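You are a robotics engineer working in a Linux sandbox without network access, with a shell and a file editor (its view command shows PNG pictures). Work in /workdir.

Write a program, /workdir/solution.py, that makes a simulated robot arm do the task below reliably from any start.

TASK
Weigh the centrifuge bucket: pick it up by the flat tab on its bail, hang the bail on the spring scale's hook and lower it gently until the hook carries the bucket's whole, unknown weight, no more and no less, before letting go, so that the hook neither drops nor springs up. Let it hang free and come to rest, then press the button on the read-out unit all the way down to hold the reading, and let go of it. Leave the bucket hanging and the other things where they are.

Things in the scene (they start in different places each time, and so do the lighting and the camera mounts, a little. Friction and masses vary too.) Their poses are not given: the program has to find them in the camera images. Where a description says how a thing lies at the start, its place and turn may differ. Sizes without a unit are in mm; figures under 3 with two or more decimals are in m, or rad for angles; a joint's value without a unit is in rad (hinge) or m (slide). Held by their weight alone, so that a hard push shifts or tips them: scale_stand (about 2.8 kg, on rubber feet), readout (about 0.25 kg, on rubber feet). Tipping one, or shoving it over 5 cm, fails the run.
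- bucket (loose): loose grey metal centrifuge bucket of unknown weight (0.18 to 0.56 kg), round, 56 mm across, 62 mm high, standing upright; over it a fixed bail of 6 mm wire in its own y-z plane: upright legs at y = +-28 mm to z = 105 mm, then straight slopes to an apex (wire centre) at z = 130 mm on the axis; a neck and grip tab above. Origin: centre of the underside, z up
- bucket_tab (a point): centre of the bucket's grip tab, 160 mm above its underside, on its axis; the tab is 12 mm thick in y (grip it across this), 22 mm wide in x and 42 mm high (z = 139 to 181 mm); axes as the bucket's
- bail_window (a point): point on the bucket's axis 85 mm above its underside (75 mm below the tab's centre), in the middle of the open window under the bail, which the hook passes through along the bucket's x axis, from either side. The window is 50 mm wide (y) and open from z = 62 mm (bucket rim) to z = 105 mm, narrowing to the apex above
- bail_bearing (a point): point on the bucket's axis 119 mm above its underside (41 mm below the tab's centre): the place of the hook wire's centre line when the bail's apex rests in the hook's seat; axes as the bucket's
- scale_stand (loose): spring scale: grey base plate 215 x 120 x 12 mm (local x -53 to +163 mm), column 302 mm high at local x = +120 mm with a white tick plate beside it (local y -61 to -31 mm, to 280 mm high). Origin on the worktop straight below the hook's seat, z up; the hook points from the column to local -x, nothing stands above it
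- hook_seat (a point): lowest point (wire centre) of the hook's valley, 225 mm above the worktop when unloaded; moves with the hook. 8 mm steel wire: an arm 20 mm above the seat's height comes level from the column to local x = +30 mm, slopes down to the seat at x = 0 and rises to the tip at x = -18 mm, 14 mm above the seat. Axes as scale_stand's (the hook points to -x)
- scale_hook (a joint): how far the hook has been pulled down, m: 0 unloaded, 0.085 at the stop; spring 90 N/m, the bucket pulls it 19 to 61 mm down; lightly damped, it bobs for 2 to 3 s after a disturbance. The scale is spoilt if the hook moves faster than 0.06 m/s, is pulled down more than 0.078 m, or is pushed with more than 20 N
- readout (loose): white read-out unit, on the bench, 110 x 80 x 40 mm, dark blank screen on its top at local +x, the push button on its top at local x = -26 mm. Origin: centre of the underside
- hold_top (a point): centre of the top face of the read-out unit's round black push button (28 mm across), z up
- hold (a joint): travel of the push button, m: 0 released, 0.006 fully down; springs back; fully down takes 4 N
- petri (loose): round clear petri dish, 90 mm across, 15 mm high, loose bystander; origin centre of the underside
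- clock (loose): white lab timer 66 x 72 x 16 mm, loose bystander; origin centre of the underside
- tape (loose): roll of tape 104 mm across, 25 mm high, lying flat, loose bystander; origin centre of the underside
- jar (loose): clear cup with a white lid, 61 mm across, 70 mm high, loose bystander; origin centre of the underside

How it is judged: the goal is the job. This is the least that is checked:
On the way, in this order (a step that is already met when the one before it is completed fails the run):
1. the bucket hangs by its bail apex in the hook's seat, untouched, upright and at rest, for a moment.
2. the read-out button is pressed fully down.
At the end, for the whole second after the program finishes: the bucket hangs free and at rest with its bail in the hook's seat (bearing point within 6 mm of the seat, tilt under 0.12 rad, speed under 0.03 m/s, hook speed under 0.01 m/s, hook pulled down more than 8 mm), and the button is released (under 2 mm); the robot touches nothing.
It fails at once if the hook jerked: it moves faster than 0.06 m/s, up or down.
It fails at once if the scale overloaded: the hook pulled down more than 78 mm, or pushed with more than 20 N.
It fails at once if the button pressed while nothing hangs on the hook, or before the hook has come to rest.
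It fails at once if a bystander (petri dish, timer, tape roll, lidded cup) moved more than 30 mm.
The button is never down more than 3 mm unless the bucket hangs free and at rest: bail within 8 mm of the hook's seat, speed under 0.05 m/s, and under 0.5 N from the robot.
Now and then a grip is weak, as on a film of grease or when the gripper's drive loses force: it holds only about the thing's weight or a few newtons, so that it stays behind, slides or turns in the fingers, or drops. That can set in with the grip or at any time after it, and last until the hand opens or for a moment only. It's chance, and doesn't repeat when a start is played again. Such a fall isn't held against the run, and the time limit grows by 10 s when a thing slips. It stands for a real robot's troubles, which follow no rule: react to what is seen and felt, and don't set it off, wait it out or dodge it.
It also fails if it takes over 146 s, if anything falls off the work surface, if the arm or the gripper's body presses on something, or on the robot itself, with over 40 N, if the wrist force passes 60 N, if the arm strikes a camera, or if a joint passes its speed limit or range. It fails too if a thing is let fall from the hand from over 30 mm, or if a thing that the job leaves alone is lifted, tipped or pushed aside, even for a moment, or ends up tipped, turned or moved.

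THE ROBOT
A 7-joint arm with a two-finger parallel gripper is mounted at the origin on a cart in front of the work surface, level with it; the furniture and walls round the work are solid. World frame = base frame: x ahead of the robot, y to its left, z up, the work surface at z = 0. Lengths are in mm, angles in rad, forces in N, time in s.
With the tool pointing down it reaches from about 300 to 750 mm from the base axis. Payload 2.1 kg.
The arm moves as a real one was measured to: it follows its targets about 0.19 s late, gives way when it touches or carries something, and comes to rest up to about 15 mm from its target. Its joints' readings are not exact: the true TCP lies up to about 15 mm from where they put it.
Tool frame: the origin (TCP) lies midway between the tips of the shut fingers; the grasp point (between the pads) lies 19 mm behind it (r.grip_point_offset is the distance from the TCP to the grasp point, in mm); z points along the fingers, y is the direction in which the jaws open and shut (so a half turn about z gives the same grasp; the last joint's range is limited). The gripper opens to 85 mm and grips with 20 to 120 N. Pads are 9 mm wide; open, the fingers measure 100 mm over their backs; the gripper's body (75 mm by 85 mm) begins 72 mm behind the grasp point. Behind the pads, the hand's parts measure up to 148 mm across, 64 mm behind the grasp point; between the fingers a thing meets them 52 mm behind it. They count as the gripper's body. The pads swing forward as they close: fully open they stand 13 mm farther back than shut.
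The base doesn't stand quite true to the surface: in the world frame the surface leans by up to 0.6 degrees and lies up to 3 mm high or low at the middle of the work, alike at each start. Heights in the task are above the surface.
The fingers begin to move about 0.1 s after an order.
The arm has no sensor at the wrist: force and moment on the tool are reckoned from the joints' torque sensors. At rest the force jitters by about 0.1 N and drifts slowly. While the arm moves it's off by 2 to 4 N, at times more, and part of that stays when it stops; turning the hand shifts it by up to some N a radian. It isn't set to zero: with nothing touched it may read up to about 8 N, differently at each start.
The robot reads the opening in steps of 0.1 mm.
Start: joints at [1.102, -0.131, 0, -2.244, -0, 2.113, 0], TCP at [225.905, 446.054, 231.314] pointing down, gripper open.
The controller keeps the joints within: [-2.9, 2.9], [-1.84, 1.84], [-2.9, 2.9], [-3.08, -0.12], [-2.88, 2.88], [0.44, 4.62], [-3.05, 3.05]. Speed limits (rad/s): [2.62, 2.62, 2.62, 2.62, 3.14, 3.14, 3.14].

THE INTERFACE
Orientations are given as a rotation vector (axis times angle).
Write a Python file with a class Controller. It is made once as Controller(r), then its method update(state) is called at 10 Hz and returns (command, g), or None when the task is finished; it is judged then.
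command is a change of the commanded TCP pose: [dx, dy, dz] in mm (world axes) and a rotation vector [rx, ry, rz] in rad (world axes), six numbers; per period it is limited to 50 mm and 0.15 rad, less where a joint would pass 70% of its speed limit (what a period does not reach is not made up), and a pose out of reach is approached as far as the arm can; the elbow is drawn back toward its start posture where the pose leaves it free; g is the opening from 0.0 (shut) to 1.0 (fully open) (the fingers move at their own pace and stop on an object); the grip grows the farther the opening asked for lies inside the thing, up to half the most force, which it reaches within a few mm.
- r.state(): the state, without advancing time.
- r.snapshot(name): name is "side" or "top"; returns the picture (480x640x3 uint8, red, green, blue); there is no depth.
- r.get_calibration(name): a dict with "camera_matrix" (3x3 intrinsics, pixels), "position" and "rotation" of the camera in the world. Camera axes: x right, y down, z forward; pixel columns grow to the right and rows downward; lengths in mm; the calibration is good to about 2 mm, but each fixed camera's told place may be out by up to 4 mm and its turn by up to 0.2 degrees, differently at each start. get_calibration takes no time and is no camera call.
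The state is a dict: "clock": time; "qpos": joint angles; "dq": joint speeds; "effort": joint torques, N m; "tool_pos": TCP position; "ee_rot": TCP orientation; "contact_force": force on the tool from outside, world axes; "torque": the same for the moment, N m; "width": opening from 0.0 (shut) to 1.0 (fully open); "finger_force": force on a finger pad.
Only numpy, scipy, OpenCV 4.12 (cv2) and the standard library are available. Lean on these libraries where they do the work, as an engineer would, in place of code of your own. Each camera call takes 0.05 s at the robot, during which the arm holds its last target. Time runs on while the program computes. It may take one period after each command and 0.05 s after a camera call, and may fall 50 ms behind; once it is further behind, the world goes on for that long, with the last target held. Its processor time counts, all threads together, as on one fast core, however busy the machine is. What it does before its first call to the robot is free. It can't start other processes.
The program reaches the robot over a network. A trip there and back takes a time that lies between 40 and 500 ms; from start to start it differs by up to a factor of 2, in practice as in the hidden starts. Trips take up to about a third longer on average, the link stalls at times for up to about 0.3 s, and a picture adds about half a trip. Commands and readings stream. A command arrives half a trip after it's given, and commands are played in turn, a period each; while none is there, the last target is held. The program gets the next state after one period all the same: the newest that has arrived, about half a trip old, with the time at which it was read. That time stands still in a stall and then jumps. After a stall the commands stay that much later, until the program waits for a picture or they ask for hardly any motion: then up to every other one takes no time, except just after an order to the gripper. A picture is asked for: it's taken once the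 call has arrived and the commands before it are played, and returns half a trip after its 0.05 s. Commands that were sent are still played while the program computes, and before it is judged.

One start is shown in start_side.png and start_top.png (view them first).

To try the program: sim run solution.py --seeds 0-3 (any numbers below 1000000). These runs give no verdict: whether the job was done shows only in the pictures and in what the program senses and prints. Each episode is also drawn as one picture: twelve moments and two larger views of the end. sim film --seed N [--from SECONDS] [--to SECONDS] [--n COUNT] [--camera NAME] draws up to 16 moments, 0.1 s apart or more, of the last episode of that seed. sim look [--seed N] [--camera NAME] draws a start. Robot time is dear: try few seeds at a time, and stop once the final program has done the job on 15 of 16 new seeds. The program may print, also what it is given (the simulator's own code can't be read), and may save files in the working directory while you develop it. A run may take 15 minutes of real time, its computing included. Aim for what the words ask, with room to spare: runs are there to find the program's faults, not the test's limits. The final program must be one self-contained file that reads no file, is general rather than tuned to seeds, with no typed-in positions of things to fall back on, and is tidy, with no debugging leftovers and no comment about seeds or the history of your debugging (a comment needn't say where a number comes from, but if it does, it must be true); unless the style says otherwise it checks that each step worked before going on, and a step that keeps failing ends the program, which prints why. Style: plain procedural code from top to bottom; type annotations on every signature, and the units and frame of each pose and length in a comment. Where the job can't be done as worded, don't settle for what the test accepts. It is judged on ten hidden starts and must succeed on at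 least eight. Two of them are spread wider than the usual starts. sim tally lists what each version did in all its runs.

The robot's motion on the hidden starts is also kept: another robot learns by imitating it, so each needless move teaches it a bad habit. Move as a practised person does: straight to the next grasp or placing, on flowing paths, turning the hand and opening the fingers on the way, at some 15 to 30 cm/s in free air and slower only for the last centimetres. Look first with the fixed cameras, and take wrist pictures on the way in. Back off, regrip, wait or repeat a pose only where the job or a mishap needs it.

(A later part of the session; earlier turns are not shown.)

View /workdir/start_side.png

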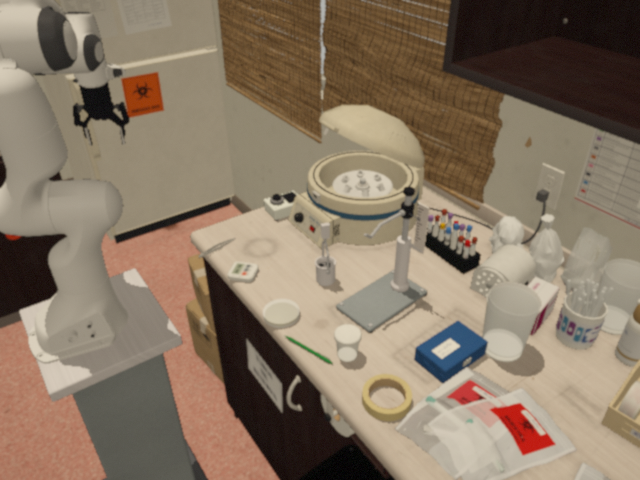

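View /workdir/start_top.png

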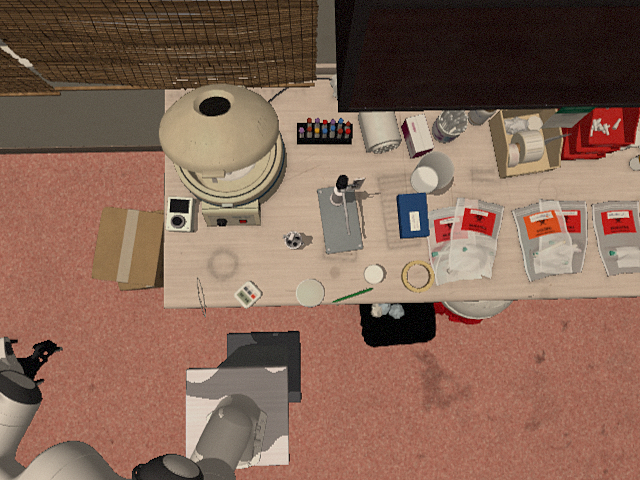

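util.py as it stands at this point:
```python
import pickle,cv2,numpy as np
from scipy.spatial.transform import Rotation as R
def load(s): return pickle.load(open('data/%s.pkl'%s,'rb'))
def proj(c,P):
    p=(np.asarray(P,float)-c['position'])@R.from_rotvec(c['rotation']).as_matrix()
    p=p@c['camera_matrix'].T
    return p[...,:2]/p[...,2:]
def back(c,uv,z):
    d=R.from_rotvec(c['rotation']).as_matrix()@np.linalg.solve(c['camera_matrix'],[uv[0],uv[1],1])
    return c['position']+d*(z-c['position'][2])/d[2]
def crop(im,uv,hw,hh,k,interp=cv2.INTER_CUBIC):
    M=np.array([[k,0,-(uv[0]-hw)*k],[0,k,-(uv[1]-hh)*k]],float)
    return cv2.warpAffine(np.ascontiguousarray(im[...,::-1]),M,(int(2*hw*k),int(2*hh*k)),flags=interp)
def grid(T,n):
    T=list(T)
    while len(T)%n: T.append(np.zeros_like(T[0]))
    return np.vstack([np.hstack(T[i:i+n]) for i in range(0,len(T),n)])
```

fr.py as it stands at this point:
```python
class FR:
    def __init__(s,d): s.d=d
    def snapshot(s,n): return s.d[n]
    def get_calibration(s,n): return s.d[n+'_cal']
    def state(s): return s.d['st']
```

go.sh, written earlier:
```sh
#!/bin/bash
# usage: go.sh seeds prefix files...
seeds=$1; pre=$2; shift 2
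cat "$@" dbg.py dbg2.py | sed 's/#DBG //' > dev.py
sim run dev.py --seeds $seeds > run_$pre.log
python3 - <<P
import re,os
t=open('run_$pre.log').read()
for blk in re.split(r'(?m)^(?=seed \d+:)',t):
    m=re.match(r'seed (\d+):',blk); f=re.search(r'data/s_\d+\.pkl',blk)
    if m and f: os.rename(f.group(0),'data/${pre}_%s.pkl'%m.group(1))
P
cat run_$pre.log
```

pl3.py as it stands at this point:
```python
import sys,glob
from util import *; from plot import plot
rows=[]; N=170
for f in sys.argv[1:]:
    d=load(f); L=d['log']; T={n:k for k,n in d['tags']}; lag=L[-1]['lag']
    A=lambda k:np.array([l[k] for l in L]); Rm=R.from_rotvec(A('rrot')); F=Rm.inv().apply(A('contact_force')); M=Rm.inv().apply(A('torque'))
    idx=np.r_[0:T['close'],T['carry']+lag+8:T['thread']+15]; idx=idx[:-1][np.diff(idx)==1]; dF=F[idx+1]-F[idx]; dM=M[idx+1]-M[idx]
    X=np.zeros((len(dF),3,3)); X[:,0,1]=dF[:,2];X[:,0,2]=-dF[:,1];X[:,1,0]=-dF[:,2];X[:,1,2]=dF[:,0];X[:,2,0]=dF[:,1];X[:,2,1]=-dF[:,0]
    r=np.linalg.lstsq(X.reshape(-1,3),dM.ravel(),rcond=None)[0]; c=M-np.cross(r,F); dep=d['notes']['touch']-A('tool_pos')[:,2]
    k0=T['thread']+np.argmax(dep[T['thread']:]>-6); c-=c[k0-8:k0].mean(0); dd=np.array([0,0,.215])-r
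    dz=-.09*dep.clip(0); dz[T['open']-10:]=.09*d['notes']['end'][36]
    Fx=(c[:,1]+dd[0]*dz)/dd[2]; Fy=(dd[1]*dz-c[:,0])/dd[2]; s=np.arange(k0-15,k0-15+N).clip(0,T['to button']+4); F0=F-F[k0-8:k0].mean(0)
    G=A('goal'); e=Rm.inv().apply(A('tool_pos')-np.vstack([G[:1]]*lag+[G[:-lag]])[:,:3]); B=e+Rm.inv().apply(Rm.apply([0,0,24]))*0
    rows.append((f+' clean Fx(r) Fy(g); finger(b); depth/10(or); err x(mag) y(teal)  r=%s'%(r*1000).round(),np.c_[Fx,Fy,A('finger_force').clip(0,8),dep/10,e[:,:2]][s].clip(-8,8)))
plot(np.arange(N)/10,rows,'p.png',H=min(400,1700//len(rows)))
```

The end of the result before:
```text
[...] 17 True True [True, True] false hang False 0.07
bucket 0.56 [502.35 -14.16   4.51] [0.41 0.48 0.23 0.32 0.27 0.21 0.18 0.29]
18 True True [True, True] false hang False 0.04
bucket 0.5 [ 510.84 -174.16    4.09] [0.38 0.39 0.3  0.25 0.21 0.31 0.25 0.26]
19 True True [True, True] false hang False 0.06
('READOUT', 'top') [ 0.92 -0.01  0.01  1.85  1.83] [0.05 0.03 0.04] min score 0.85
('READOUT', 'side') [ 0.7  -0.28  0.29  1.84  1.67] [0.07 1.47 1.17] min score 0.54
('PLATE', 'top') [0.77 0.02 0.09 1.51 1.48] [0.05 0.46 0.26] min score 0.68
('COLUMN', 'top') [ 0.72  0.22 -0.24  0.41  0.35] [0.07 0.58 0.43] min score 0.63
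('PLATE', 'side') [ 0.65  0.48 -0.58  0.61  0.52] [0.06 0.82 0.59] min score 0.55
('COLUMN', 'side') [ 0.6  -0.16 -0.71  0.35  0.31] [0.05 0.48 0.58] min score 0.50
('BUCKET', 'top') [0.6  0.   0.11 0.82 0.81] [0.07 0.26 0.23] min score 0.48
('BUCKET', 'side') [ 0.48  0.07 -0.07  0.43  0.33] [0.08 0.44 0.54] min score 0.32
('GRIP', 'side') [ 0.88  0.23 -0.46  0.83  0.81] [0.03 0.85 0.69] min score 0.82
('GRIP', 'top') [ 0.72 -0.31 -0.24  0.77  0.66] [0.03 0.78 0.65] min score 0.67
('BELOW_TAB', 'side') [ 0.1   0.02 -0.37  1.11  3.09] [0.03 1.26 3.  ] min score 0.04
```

```bash
cd /workdir; cat > t13.py <<'E'
from util import load,grid; from fr import FR
exec(open('p1.py').read())
np.set_printoptions(suppress=True,linewidth=200,precision=2)
for s in range(20):
    d=load(s); b=Belief(); V=[take_view(FR(d),n) for n in ('top','side')]; find_fixtures(b,*V); x=b.mean; out=[]
    plan=plan_view(x,V[0],50); bench=np.percentile(plan,70); inner=cv2.GaussianBlur(plan,(0,0),3)
    for p in cup_candidates(x,V):
        sc,p=best_place(x,V,BUCKET,[p],np.arange(0,3.14,.26),square_grid(4,2)); i,j=((p[:2]-PLAN[0,0])/PLAN_STEP).round().astype(int)
        out.append((sc,[float(edge_score(v,model_edges(x,v,BUCKET,on_surface(x,p)),np.zeros((1,2)))[0].round(2)) for v in V],p[:2].round(),inner[min(j,302),min(i,151)]/bench))
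    out.sort(key=lambda o:-o[0]); print(s,' | '.join('%.2f %s %s %.2f'%o for o in out[:4]))
E
OMP_NUM_THREADS=1 python3 t13.py
./go.sh 6-9 c p1.py p2.py | grep -v -e fixture -e READOUT -e PLATE -e COLUMN -e 'obs BUCKET';  python3 pl3.py c_6 c_7 c_8 c_9
```

View /workdir/p.png

```text
0 0.39 [0.49, 0.29] [494. 134.] 0.71 | 0.37 [0.43, 0.3] [ 473. -382.] 1.11 | 0.35 [0.41, 0.28] [ 557. -140.] 0.66 | 0.33 [0.51, 0.15] [ 324. -448.] 0.93
1 0.51 [0.61, 0.4] [540. 162.] 0.67 | 0.36 [0.46, 0.26] [ 452. -394.] 1.11 | 0.35 [0.43, 0.28] [517. -63.] 0.56 | 0.33 [0.51, 0.16] [ 322. -450.] 0.91
2 0.47 [0.57, 0.37] [538. 186.] 0.74 | 0.38 [0.44, 0.33] [500.  73.] 0.95 | 0.36 [0.45, 0.27] [522. -96.] 0.58 | 0.35 [0.55, 0.14] [ 324. -452.] 0.91
3 0.51 [0.61, 0.4] [555. 159.] 0.68 | 0.40 [0.45, 0.35] [ 431. -424.] 1.13 | 0.34 [0.51, 0.16] [ 326. -458.] 0.91 | 0.33 [0.47, 0.18] [ 321. -513.] 0.84
4 0.57 [0.74, 0.41] [442. 182.] 0.64 | 0.34 [0.39, 0.29] [ 426. -431.] 1.03 | 0.33 [0.49, 0.16] [ 322. -452.] 0.89 | 0.32 [0.48, 0.16] [ 319. -506.] 0.82
5 0.50 [0.54, 0.46] [ 572. -135.] 0.72 | 0.36 [0.39, 0.32] [ 433. -450.] 1.04 | 0.33 [0.52, 0.16] [ 318. -452.] 0.89 | 0.29 [0.35, 0.22] [617.  32.] 0.61
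6 0.47 [0.47, 0.46] [ 515. -111.] 0.78 | 0.33 [0.32, 0.34] [ 446. -431.] 1.03 | 0.32 [0.48, 0.16] [ 324. -456.] 0.91 | 0.30 [0.43, 0.16] [ 322. -512.] 0.83
7 0.64 [0.63, 0.67] [471. -32.] 0.69 | 0.39 [0.45, 0.33] [ 464. -438.] 1.06 | 0.33 [0.42, 0.25] [ 554. -174.] 0.65 | 0.31 [0.47, 0.15] [ 328. -448.] 0.89
8 0.51 [0.57, 0.45] [532.  -7.] 0.70 | 0.37 [0.46, 0.28] [ 376. -486.] 1.05 | 0.33 [0.52, 0.13] [ 318. -452.] 0.91 | 0.31 [0.42, 0.21] [559. 140.] 0.63
9 0.56 [0.58, 0.53] [531.  -2.] 0.71 | 0.40 [0.49, 0.32] [515. 120.] 0.61 | 0.34 [0.56, 0.13] [ 319. -452.] 0.90 | 0.34 [0.42, 0.26] [ 444. -567.] 1.05
10 0.44 [0.57, 0.32] [613. 154.] 0.74 | 0.37 [0.46, 0.28] [ 450. -430.] 1.12 | 0.32 [0.51, 0.13] [ 322. -448.] 0.93 | 0.31 [0.41, 0.21] [ 562. -248.] 0.66
11 0.54 [0.65, 0.44] [532. -25.] 0.68 | 0.32 [0.37, 0.27] [ 433. -474.] 1.11 | 0.32 [0.54, 0.1] [ 318. -450.] 0.96 | 0.31 [0.5, 0.12] [ 312. -504.] 0.88
12 0.54 [0.58, 0.51] [496.  21.] 0.70 | 0.37 [0.4, 0.32] [ 464. -427.] 1.07 | 0.33 [0.51, 0.14] [ 322. -450.] 0.90 | 0.33 [0.43, 0.23] [ 489. -132.] 0.62
13 0.51 [0.48, 0.53] [ 518. -218.] 0.84 | 0.40 [0.48, 0.32] [ 435. -384.] 1.13 | 0.31 [0.45, 0.16] [ 328. -458.] 0.93 | 0.30 [0.36, 0.24] [538.   6.] 0.76
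14 0.49 [0.56, 0.42] [443. -20.] 0.71 | 0.37 [0.45, 0.28] [ 432. -462.] 1.11 | 0.34 [0.54, 0.14] [ 321. -450.] 0.90 | 0.30 [0.5, 0.1] [ 314. -503.] 0.84
15 0.56 [0.48, 0.64] [ 459. -154.] 0.82 | 0.32 [0.34, 0.31] [ 438. -426.] 1.02 | 0.32 [0.48, 0.15] [ 320. -454.] 0.90 | 0.29 [0.32, 0.26] [615.  29.] 0.70
16 0.59 [0.7, 0.48] [536.  84.] 0.67 | 0.36 [0.4, 0.31] [ 434. -415.] 1.05 | 0.33 [0.47, 0.17] [ 322. -458.] 0.91 | 0.30 [0.35, 0.25] [616.  28.] 0.60
17 0.43 [0.42, 0.44] [ 532. -128.] 0.80 | 0.36 [0.44, 0.29] [ 429. -434.] 1.08 | 0.35 [0.42, 0.29] [512. -25.] 0.71 | 0.31 [0.36, 0.26] [615.  33.] 0.71
18 0.51 [0.53, 0.49] [501. -12.] 0.69 | 0.43 [0.48, 0.37] [ 478. -463.] 1.11 | 0.33 [0.49, 0.17] [ 320. -454.] 0.92 | 0.30 [0.35, 0.26] [617.  32.] 0.65
19 0.50 [0.48, 0.51] [ 508. -178.] 0.80 | 0.38 [0.49, 0.27] [ 433. -394.] 1.11 | 0.34 [0.52, 0.15] [ 324. -452.] 0.91 | 0.32 [0.47, 0.17] [ 319. -508.] 0.83
seed 6: ran (37.17 s, 1.07 s of it while the program computed)
  peaks (forces smoothed over 0.04 s; joint_speed as a share of its limit): {'wrist_N': 16.45, 'joint_speed': 0.46}
  printed:
    trip 0.3389 7
    bucket 0.47 [ 514.85 -109.82    2.12] [0.33 0.4  0.29 0.29 0.2  0.22 0.23 0.18]
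       obs GRIP       side score 0.90 shift [ 0.06 -1.19] sd [0.83 0.8 ]
       obs GRIP       top  score 0.76 shift [-0.25 -1.  ] sd [0.77 0.64]
    [0.0] approach
    [7.2] close
    grip 10.39110070257611 58.51507368700645 short [-1.07 -0.16 -1.06] tare 1.3263703330497032 15
    [8.1] carry
       obs GRIP       side score 0.82 shift [-0.31  0.12] sd [0.57 0.67]
       obs WRIST_DISC top  score 1.08 shift [-1.31  0.25] sd [0.79 0.82]
       obs BELOW_TAB  side score 0.58 shift [-0.06 -1.37] sd [0.76 3.35]
    in tool [ -0.05   0.   139.76] slip [-0.12 -3.92 -0.31] sag [-2.25 -4.43  8.31]
    [12.2] thread
    [16.1] load
    [17.1] feel
    by sag, force, pull, sag [1.96 1.26 1.12 0.99] to go 9.502932110655593
    [19.3] ease
    [24.9] open
    released at 14.57872325445096 48 depth 20.86883072984773
    [25.3] to button
       obs GRIP       side score 0.83 shift [ 0.12 -0.19] sd [0.21 0.2 ]
       obs WRIST_DISC top  score 1.04 shift [ 0.25 -0.44] sd [0.29 0.23]
       obs BELOW_TAB  side score 0.51 shift [-1.06 -5.44] sd [1.14 3.08]
       obs BELOW_TAB  side score 0.51 shift [-1.   -5.44] sd [1.14 3.08]
    hanging [ -0.6    3.01 -25.03] bearing at release [ 0.58 -1.88  4.08]
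    [30.7] press
    press 15.929569815501566 3.6634993363704353 [  2.2    0.93 -17.33]
    Done: the bucket pulls the hook down 25 mm.
    data/s_1799217109489496529.pkl
seed 7: ran (45.35 s, 1.06 s of it while the program computed)
  peaks (forces smoothed over 0.04 s; joint_speed as a share of its limit): {'wrist_N': 11.49, 'joint_speed': 0.37}
  printed:
    trip 0.24443333333333336 6
    bucket 0.65 [471.68 -30.65   4.43] [0.6  0.38 0.33 0.28 0.25 0.28 0.26 0.22]
       obs GRIP       side score 0.85 shift [ 0.63 -0.25] sd [0.83 0.82]
       obs GRIP       top  score 0.67 shift [-0.38  0.5 ] sd [0.83 0.73]
    [0.0] approach
    [6.5] close
    grip 10.271662763466043 58.05695182403724 short [-1.18 -0.4  -2.04] tare 1.7186999879344795 15
    [7.3] carry
       obs GRIP       side score 0.73 shift [-0.13 -0.06] sd [0.48 0.6 ]
       obs WRIST_DISC top  score 1.09 shift [-0.37  0.81] sd [0.85 0.79]
       obs BELOW_TAB  side score 0.45 shift [ 0.31 -0.75] sd [0.94 3.22]
    in tool [  2.28   0.   143.37] slip [ 0.19 -1.84  0.49] sag [-0.08 -2.72 10.28]
    [11.2] thread
    [15.0] load
    [18.5] feel
    by sag, force, pull, sag [6.57 3.34 4.11 3.16] to go 23.568551009997208
    [22.3] ease
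    [34.2] open
    released at 30.080037929632486 112 depth 67.8938040606667
    [34.5] to button
       obs GRIP       side score 0.78 shift [-0.18  0.12] sd [0.25 0.21]
       obs WRIST_DISC top  score 1.10 shift [ 0.31 -0.37] sd [0.22 0.2 ]
       obs BELOW_TAB  side score 0.36 shift [3.93 0.  ] sd [1.08 3.03]
       obs BELOW_TAB  side score 0.37 shift [ 2.43 -0.06] sd [1.07 3.03]
       obs BELOW_TAB  side score 0.40 shift [-2.06 -1.37] sd [1.07 3.03]
       obs BELOW_TAB  side score 0.43 shift [-1.38 -1.31] sd [1.07 3.03]
    hanging [ -1.98   2.63 -36.67] bearing at release [ -3.15  -3.17 -31.37]
    [38.3] press
    press 12.553522560815289 5.175854922519527 [  3.96  -2.53 -15.82]
    Done: the bucket pulls the hook down 37 mm.
    data/s_1799217122986950164.pkl
seed 8: ran (38.76 s, 1.01 s of it while the program computed)
  peaks (forces smoothed over 0.04 s; joint_speed as a share of its limit): {'wrist_N': 15.26, 'joint_speed': 0.2}
  printed:
    trip 0.24166666666666667 6
    bucket 0.51 [531.84  -8.32   3.87] [0.43 0.37 0.3  0.3  0.21 0.25 0.26 0.24]
       obs GRIP       side score 0.85 shift [0.62 0.06] sd [0.83 0.81]
       obs GRIP       top  score 0.69 shift [-0.31  0.06] sd [0.76 0.61]
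    [0.0] approach
    [6.5] close
    grip 10.271662763466043 59.6942065457813 short [-0.71 -1.17 -0.77] tare 2.406299608405632 15
    [7.4] carry
       obs GRIP       side score 0.68 shift [0.75 1.06] sd [0.67 0.7 ]
       obs WRIST_DISC top  score 1.13 shift [ 0.75 -0.06] sd [0.81 0.81]
       obs BELOW_TAB  side score 0.64 shift [ 1.94 -1.44] sd [1.07 3.41]
    in tool [  8.55   0.   141.47] slip [ 1.31 -1.52  3.37] sag [-1.4  -4.2  13.01]
    [11.7] thread
    [15.1] load
    [18.6] feel
    by sag, force, pull, sag [4.17 3.98 3.6  0.75] to go 7.055548483630105
    [20.4] ease
    [27.2] open
    released at 12.66720501268993 61 depth 45.76715692535794
    [27.6] to button
       obs GRIP       side score 0.82 shift [0.25 0.06] sd [0.22 0.21]
       obs WRIST_DISC top  score 1.06 shift [1.38 0.  ] sd [0.31 0.24]
       obs BELOW_TAB  side score 0.47 shift [-0.06  3.06] sd [1.19 3.19]
       obs BELOW_TAB  side score 0.47 shift [-0.06  3.  ] sd [1.19 3.19]
    hanging [ -0.4   -0.4  -48.12] bearing at release [-1.98 -0.51  2.79]
    [32.8] press
    press 16.097090355283484 6.255348717708166 [  1.57   0.39 -14.74]
    Done: the bucket pulls the hook down 48 mm.
    data/s_1799217113873791255.pkl
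seed 9: ran (40.56 s, 1.02 s of it while the program computed)
  peaks (forces smoothed over 0.04 s; joint_speed as a share of its limit): {'wrist_N': 16.01, 'joint_speed': 0.29}
  printed:
    trip 0.36389999999999995 7
    bucket 0.56 [531.01  -2.66   1.83] [0.5  0.37 0.33 0.32 0.24 0.2  0.21 0.27]
       obs GRIP       side score 0.82 shift [ 1.06 -1.13] sd [0.81 0.79]
       obs GRIP       top  score 0.67 shift [-0.56 -1.19] sd [0.74 0.62]
    [0.0] approach
    [7.0] close
    grip 10.39110070257611 58.891571774658615 short [-0.83 -1.2  -0.75] tare -0.1125327449116705 15
    [7.9] carry
       obs GRIP       side score 0.67 shift [0.   0.75] sd [0.6  0.62]
       obs WRIST_DISC top  score 1.13 shift [-1.81 -1.63] sd [0.79 0.8 ]
       obs BELOW_TAB  side score 0.56 shift [0.   1.25] sd [1.01 3.36]
    in tool [ -2.21   0.   145.48] slip [0.01 3.37 0.03] sag [-0.71 -4.93 14.6 ]
    [12.4] thread
    [16.0] load
    [19.1] feel
    by sag, force, pull, sag [4.35 3.15 3.37 1.55] to go 10.076970201100039
    [21.5] ease
    [28.3] open
    released at 13.258776149983287 60 depth 46.247281603921465
    [28.7] to button
       obs GRIP       side score 0.78 shift [ 0.19 -0.62] sd [0.2 0.2]
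       obs WRIST_DISC top  score 1.04 shift [ 0.5  -0.75] sd [0.28 0.24]
       obs BELOW_TAB  side score 0.48 shift [0.19 4.31] sd [1.13 3.13]
       obs BELOW_TAB  side score 0.48 shift [0.19 4.25] sd [1.13 3.13]
    hanging [ -0.05  -1.09 -51.73] bearing at release [-0.88 -0.33  5.64]
    [34.0] press
    press 16.898667570205674 5.466375632193554 [  3.1    0.41 -15.53]
    Done: the bucket pulls the hook down 52 mm.
    data/s_1799217116330657753.pkl
seed 6 drawn, picture: /workdir/pics/film_37_6.png
seed 7 drawn, picture: /workdir/pics/film_37_7.png
seed 8 drawn, picture: /workdir/pics/film_37_8.png
seed 9 drawn, picture: /workdir/pics/film_37_9.png
4 run
```

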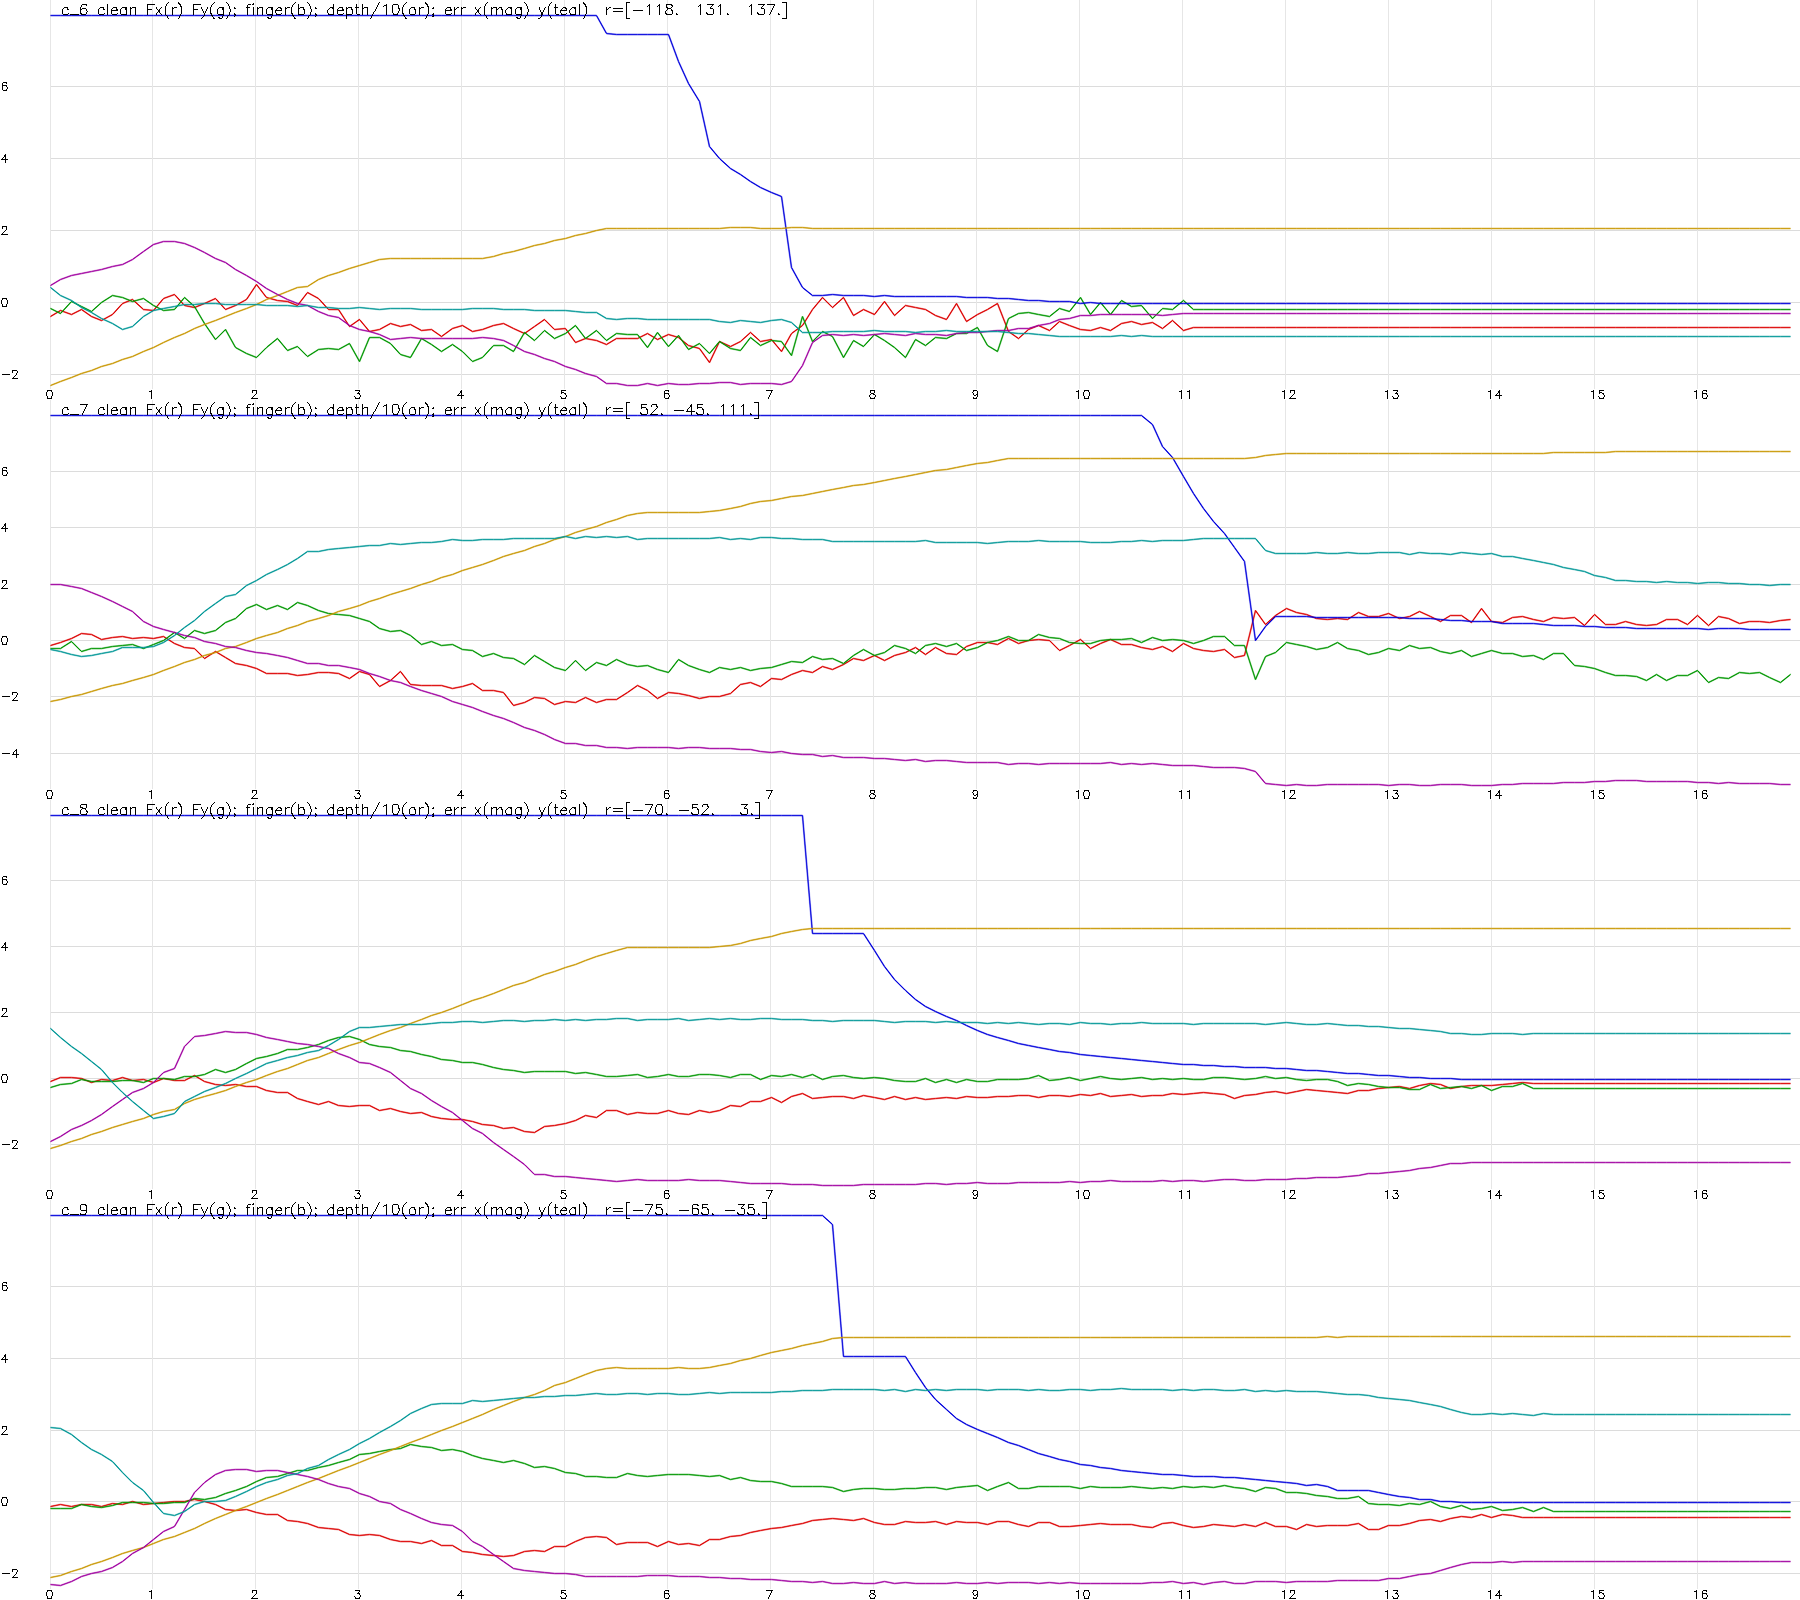

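```bash
cd /workdir; python3 - <<'E'
from util import *
np.set_printoptions(suppress=True,precision=2,linewidth=200)
for f,n in (('c_6',32),('b_7',52),('c_8',30)):
    d=load(f); L=d['log']; T={n:k for k,n in d['tags']}; lag=L[-1]['lag']; print(f,'grasp q7',d['notes']['grasp'][6])
    for k in range(T['ease']+3,T['ease']+n):
        l=L[k]; r=(R.from_rotvec(l['ee_rot'])*(R.from_euler('z',l['goal'][3])*R.from_euler('x',np.pi)).inv()).as_rotvec()-[-.009,.005,0]
        if f!='b_7' or k>T['ease']+36 or k%4==0: print('%.2f cmd %.3f w %.2f ff %.2f'%(l['clock'],L[k-lag+1]['opening'],l['width']*85,l['finger_force']),l['tool_pos']-l['goal'][:3],r*1000)
E
```

```text
c_6 grasp q7 0.7854671510796606
19.63 cmd 0.000 w 10.39 ff 58.34 [-1.7  -0.46  2.87] [15.86  4.02 10.62]
19.73 cmd 0.000 w 10.39 ff 58.34 [-1.78 -0.45  2.16] [15.72  3.97 10.64]
19.83 cmd 0.000 w 10.39 ff 58.35 [-1.89 -0.47  1.46] [15.59  3.94 10.59]
19.93 cmd 11.800 w 10.99 ff 38.47 [-1.98 -0.5   0.83] [15.37  3.87 10.53]
20.03 cmd 11.800 w 11.82 ff 7.49 [-2.24 -0.41  0.26] [15.55  4.48 10.57]
20.12 cmd 11.800 w 11.82 ff 7.48 [-2.22 -0.4   0.13] [15.53  4.39 10.62]
20.15 cmd 11.800 w 11.82 ff 7.48 [-2.26 -0.43  0.13] [15.51  4.42 10.54]
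20.15 cmd 11.800 w 11.82 ff 7.48 [-2.26 -0.43  0.13] [15.51  4.42 10.54]
20.43 cmd 11.800 w 11.82 ff 7.48 [-2.23 -0.39  0.09] [15.6   4.4  10.72]
20.52 cmd 11.800 w 11.82 ff 7.48 [-2.28 -0.43  0.08] [15.59  4.46 10.67]
20.63 cmd 11.800 w 11.82 ff 7.48 [-2.24 -0.39  0.08] [15.61  4.39 10.77]
20.73 cmd 11.832 w 11.82 ff 6.72 [-2.24 -0.41  0.09] [15.59  4.41 10.78]
20.83 cmd 11.860 w 11.94 ff 6.11 [-2.25 -0.41  0.1 ] [15.6   4.39 10.81]
20.93 cmd 11.882 w 11.94 ff 5.62 [-2.24 -0.39  0.11] [15.62  4.37 10.85]
21.03 cmd 11.902 w 11.94 ff 4.35 [-2.24 -0.4   0.09] [15.65  4.38 10.86]
21.12 cmd 11.918 w 11.94 ff 4.03 [-2.22 -0.33  0.05] [15.64  4.45 10.97]
21.23 cmd 11.931 w 11.94 ff 3.75 [-2.24 -0.32  0.03] [15.67  4.5  10.99]
21.33 cmd 11.939 w 11.94 ff 3.58 [-2.28 -0.38  0.03] [15.7   4.47 10.83]
21.43 cmd 11.948 w 11.94 ff 3.40 [-2.25 -0.35  0.04] [15.72  4.45 10.92]
21.53 cmd 11.958 w 11.94 ff 3.21 [-2.25 -0.33  0.04] [15.74  4.45 10.92]
21.62 cmd 11.964 w 11.94 ff 3.09 [-2.24 -0.37  0.06] [15.71  4.38 10.85]
21.73 cmd 11.970 w 11.94 ff 2.96 [-2.26 -0.4   0.08] [15.66  4.38 10.85]
21.83 cmd 11.977 w 11.94 ff 0.99 [-2.22 -0.29  0.02] [15.81  4.43 10.92]
21.93 cmd 11.985 w 11.94 ff 0.44 [-1.91  0.13 -0.02] [16.04  4.14 11.17]
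22.03 cmd 11.991 w 11.94 ff 0.22 [-1.3   0.34  0.07] [15.57  2.96 11.37]
22.13 cmd 11.997 w 11.94 ff 0.23 [-1.12  0.42  0.09] [15.43  2.63 11.42]
22.23 cmd 12.003 w 12.06 ff 0.24 [-1.1   0.41  0.09] [15.39  2.56 11.43]
22.32 cmd 12.008 w 12.06 ff 0.22 [-1.11  0.41  0.11] [15.4   2.57 11.37]
22.43 cmd 12.009 w 12.06 ff 0.21 [-1.09  0.41  0.11] [15.36  2.55 11.42]
b_7 grasp q7 -1.34687324722804
21.62 cmd 0.000 w 10.15 ff 58.24 [-0.67 -3.14  2.1 ] [11.45 11.37 10.4 ]
22.02 cmd 11.800 w 11.82 ff 13.14 [-1.08 -3.3   0.79] [11.41 12.23 10.36]
22.42 cmd 11.800 w 11.82 ff 13.14 [-1.06 -3.26  0.79] [11.41 12.23 10.59]
22.82 cmd 11.983 w 12.06 ff 9.87 [-1.05 -3.27  0.78] [11.44 12.19 10.69]
23.23 cmd 12.076 w 12.06 ff 8.32 [-1.04 -3.31  0.81] [11.4  12.13 10.72]
23.62 cmd 12.163 w 12.18 ff 6.96 [-1.05 -3.31  0.8 ] [11.38 12.14 10.72]
24.02 cmd 12.232 w 12.30 ff 5.94 [-1.05 -3.31  0.78] [11.43 12.14 10.72]
24.43 cmd 12.291 w 12.30 ff 5.14 [-1.04 -3.36  0.82] [11.32 12.06 10.69]
24.82 cmd 12.342 w 12.30 ff 4.48 [-1.03 -3.32  0.81] [11.32 12.09 10.76]
24.93 cmd 12.353 w 12.42 ff 4.35 [-1.04 -3.33  0.81] [11.38 12.08 10.72]
25.02 cmd 12.364 w 12.42 ff 4.21 [-1.03 -3.33  0.8 ] [11.37 12.08 10.7 ]
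25.12 cmd 12.375 w 12.42 ff 4.09 [-1.03 -3.33  0.82] [11.33 12.06 10.74]
25.23 cmd 12.385 w 12.42 ff 3.97 [-1.02 -3.34  0.82] [11.31 12.04 10.71]
25.32 cmd 12.395 w 12.42 ff 3.85 [-1.01 -3.32  0.85] [11.36 11.97 10.71]
25.42 cmd 12.404 w 12.42 ff 3.76 [-1.02 -3.34  0.81] [11.34 12.03 10.71]
25.52 cmd 12.413 w 12.42 ff 3.65 [-1.   -3.31  0.81] [11.33 12.02 10.78]
25.62 cmd 12.422 w 12.42 ff 3.55 [-1.01 -3.3   0.82] [11.37 12.02 10.76]
25.73 cmd 12.431 w 12.42 ff 3.46 [-1.02 -3.34  0.82] [11.36 12.01 10.69]
25.82 cmd 12.439 w 12.42 ff 2.77 [-1.01 -3.34  0.79] [11.27 12.05 10.79]
25.93 cmd 12.448 w 12.42 ff 1.52 [-1.01 -3.35  0.81] [11.28 12.04 10.77]
26.02 cmd 12.455 w 12.42 ff 0.53 [-0.28 -2.72  0.86] [11.42 10.5  11.38]
26.11 cmd 12.463 w 12.42 ff 1.53 [ 0.56 -2.02  0.97] [11.46  8.78 11.84]
26.23 cmd 12.471 w 12.42 ff 0.38 [ 0.54 -2.16  0.93] [11.25  8.75 11.58]
26.32 cmd 12.475 w 12.42 ff 0.52 [ 0.56 -2.13  0.91] [11.26  8.72 11.61]
c_8 grasp q7 -0.7619317561371377
20.72 cmd 0.000 w 10.27 ff 59.24 [-2.9  -2.21  2.34] [18.62  0.01  9.37]
20.82 cmd 0.000 w 10.27 ff 59.25 [-2.9  -2.22  1.72] [18.41 -0.29  9.34]
20.92 cmd 11.800 w 11.70 ff 10.32 [-2.93 -2.22  1.11] [18.32 -0.53  9.27]
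21.02 cmd 11.800 w 11.82 ff 4.43 [-2.93 -2.19  0.72] [18.28 -0.55  9.43]
21.12 cmd 11.800 w 11.82 ff 4.43 [-2.94 -2.19  0.66] [18.28 -0.62  9.41]
21.22 cmd 11.800 w 11.82 ff 4.43 [-2.94 -2.15  0.61] [18.44 -0.62  9.36]
21.31 cmd 11.800 w 11.82 ff 4.43 [-2.95 -2.18  0.62] [18.43 -0.66  9.34]
21.42 cmd 11.800 w 11.82 ff 4.43 [-2.94 -2.18  0.63] [18.38 -0.67  9.45]
21.52 cmd 11.800 w 11.82 ff 4.43 [-2.93 -2.18  0.64] [18.39 -0.7   9.49]
21.62 cmd 11.818 w 11.82 ff 3.91 [-2.93 -2.18  0.63] [18.41 -0.73  9.51]
21.72 cmd 11.834 w 11.82 ff 3.43 [-2.92 -2.16  0.62] [18.43 -0.69  9.61]
21.82 cmd 11.847 w 11.82 ff 3.02 [-2.94 -2.15  0.6 ] [18.48 -0.66  9.63]
21.92 cmd 11.858 w 11.82 ff 2.69 [-2.91 -2.14  0.63] [18.45 -0.72  9.68]
22.01 cmd 11.867 w 11.82 ff 2.41 [-2.93 -2.15  0.6 ] [18.48 -0.68  9.7 ]
22.12 cmd 11.872 w 11.82 ff 2.21 [-2.9  -2.15  0.62] [18.47 -0.73  9.75]
22.22 cmd 11.878 w 11.94 ff 2.05 [-2.91 -2.12  0.62] [18.5  -0.71  9.8 ]
22.31 cmd 11.882 w 11.94 ff 1.91 [-2.92 -2.17  0.64] [18.46 -0.74  9.78]
22.41 cmd 11.887 w 11.94 ff 1.77 [-2.88 -2.14  0.62] [18.46 -0.75  9.92]
22.52 cmd 11.892 w 11.94 ff 1.61 [-2.91 -2.13  0.62] [18.49 -0.71  9.93]
22.62 cmd 11.896 w 11.94 ff 1.48 [-2.87 -2.12  0.63] [18.51 -0.79  9.94]
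22.72 cmd 11.900 w 11.94 ff 1.36 [-2.89 -2.1   0.62] [18.54 -0.75  9.98]
22.82 cmd 11.903 w 11.94 ff 1.26 [-2.89 -2.11  0.62] [18.54 -0.77  9.99]
22.92 cmd 11.906 w 11.94 ff 1.17 [-2.89 -2.11  0.61] [18.58 -0.78  9.96]
23.02 cmd 11.909 w 11.94 ff 1.09 [-2.87 -2.12  0.64] [18.53 -0.83 10.02]
23.12 cmd 11.911 w 11.94 ff 1.02 [-2.87 -2.09  0.61] [18.57 -0.79 10.09]
23.21 cmd 11.913 w 11.94 ff 0.96 [-2.86 -2.07  0.6 ] [18.59 -0.79 10.11]
23.32 cmd 11.915 w 11.94 ff 0.90 [-2.87 -2.09  0.61] [18.59 -0.82 10.09]
```

```bash
cd /workdir; sed -i 's/    G=A(.goal.); e=Rm/    tw=c@dd\/dd[2]*50; G=A("goal"); e=Rm/; s/dep\/10,e\[:,:2\]\]\[s\].clip(-8,8)/dep\/10,e[:,:2],tw][s].clip(-8,14)/; s/clip(0,8),dep/clip(0,14),dep/; s/y(teal)/y(teal) twist x50(blk)/' pl3.py; python3 pl3.py b_7 c_7 c_6 b_6 a_1 c_8
```

View /workdir/p.png

```text
Traceback (most recent call last):
  File "/workdir/pl3.py", line 6, in <module>
    A=lambda k:np.array([l[k] for l in L]); Rm=R.from_rotvec(A('rrot')); F=Rm.inv().apply(A('contact_force')); M=Rm.inv().apply(A('torque'))
                                                             ~^^^^^^^^
  File "/workdir/pl3.py", line 6, in <lambda>
    A=lambda k:np.array([l[k] for l in L]); Rm=R.from_rotvec(A('rrot')); F=Rm.inv().apply(A('contact_force')); M=Rm.inv().apply(A('torque'))
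                         ~^^^
KeyError: 'rrot'
```

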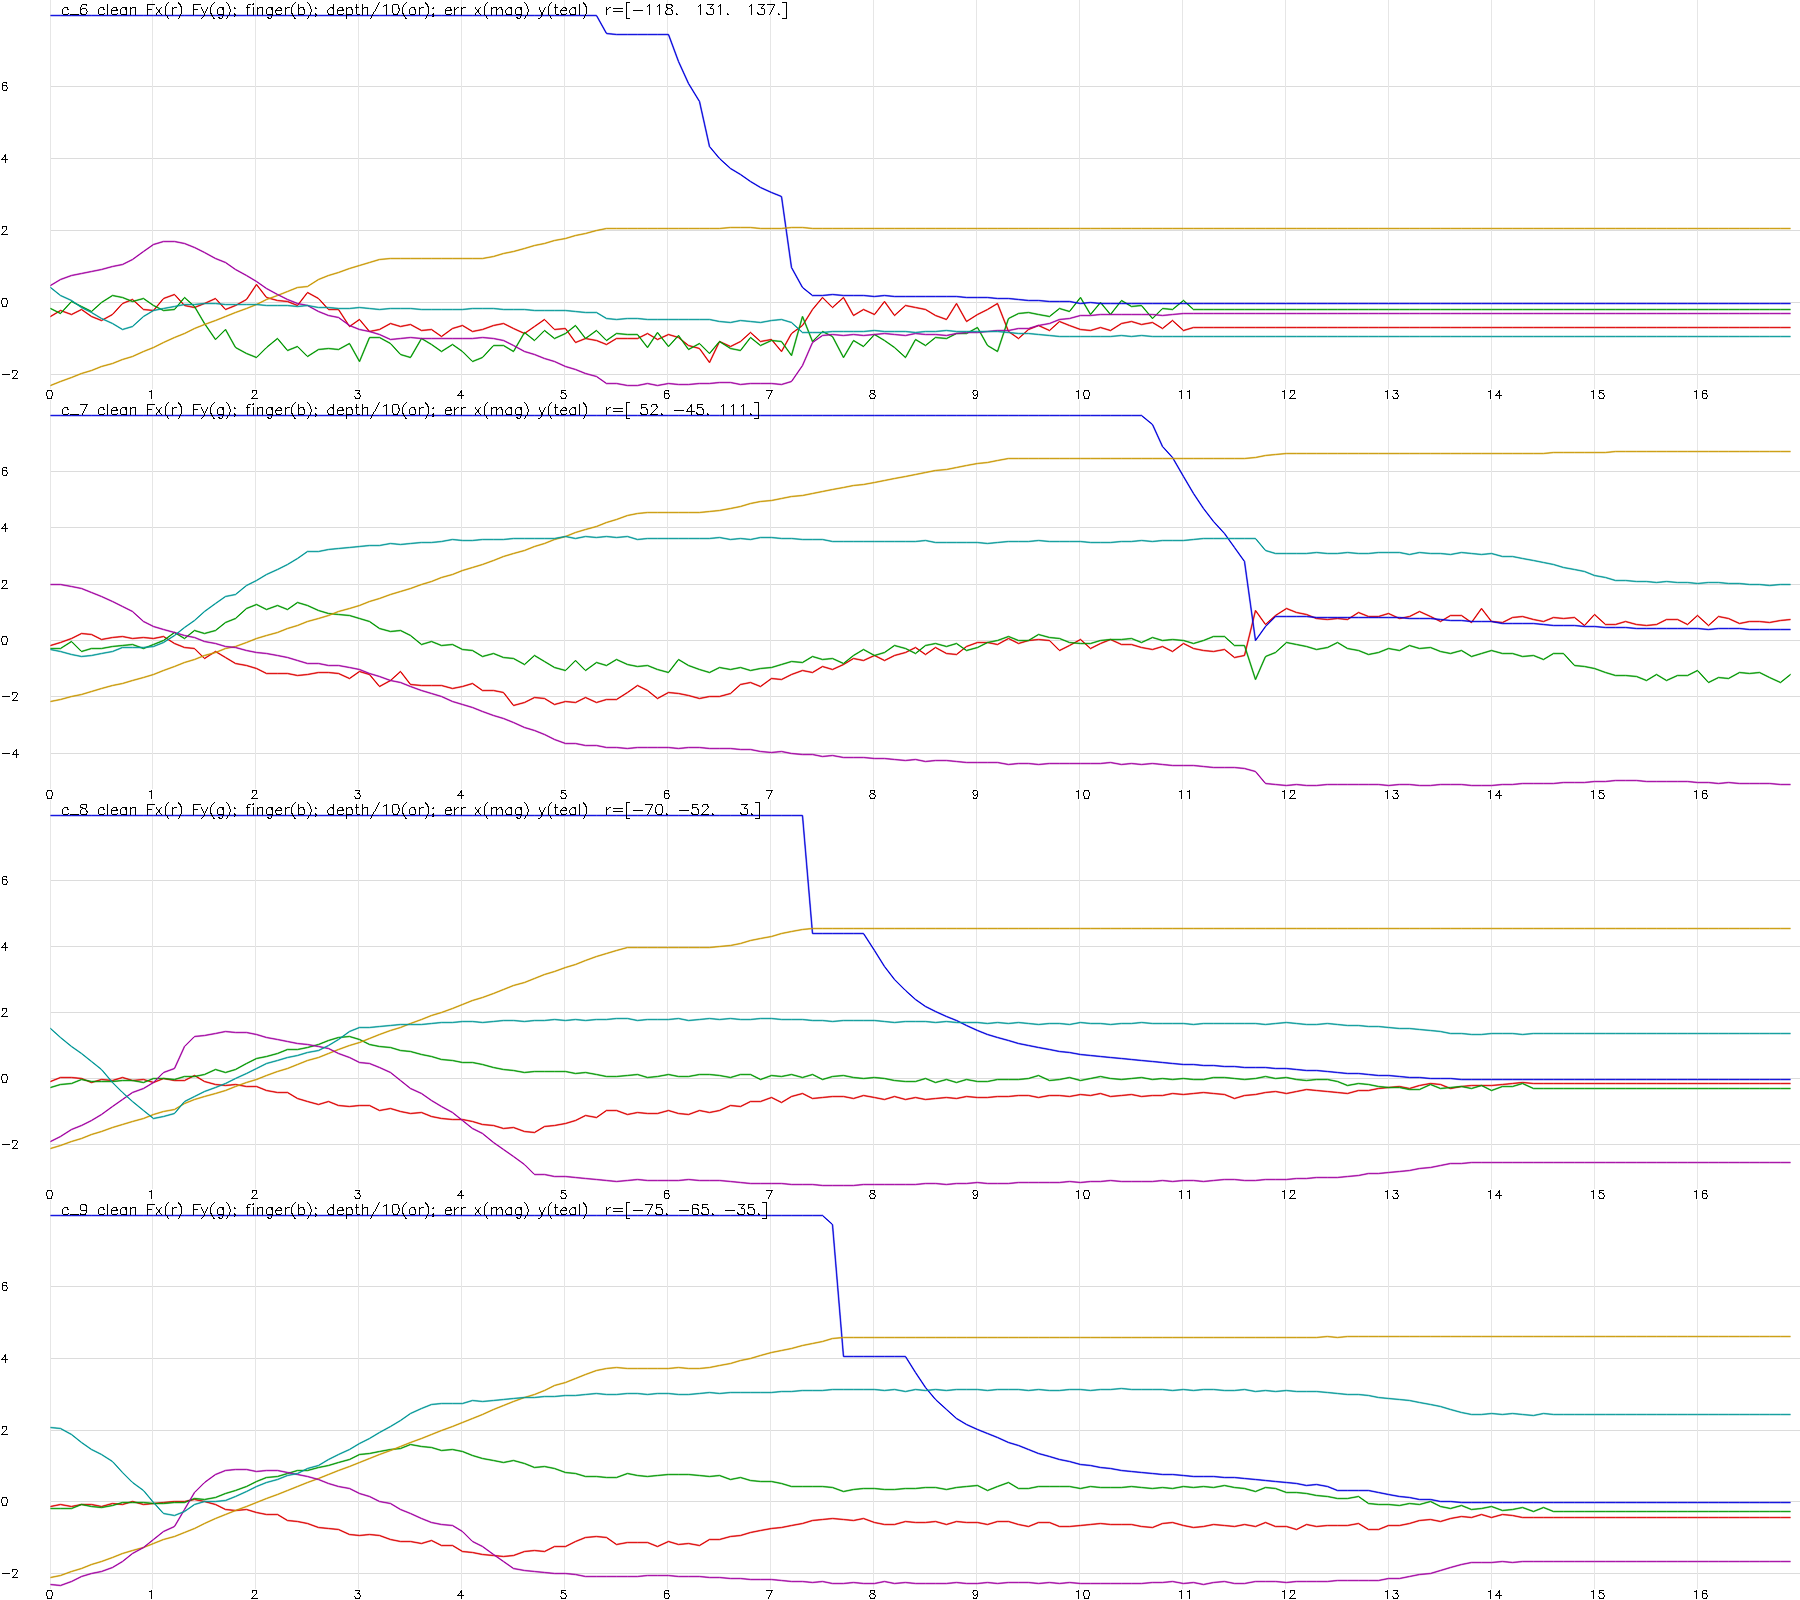

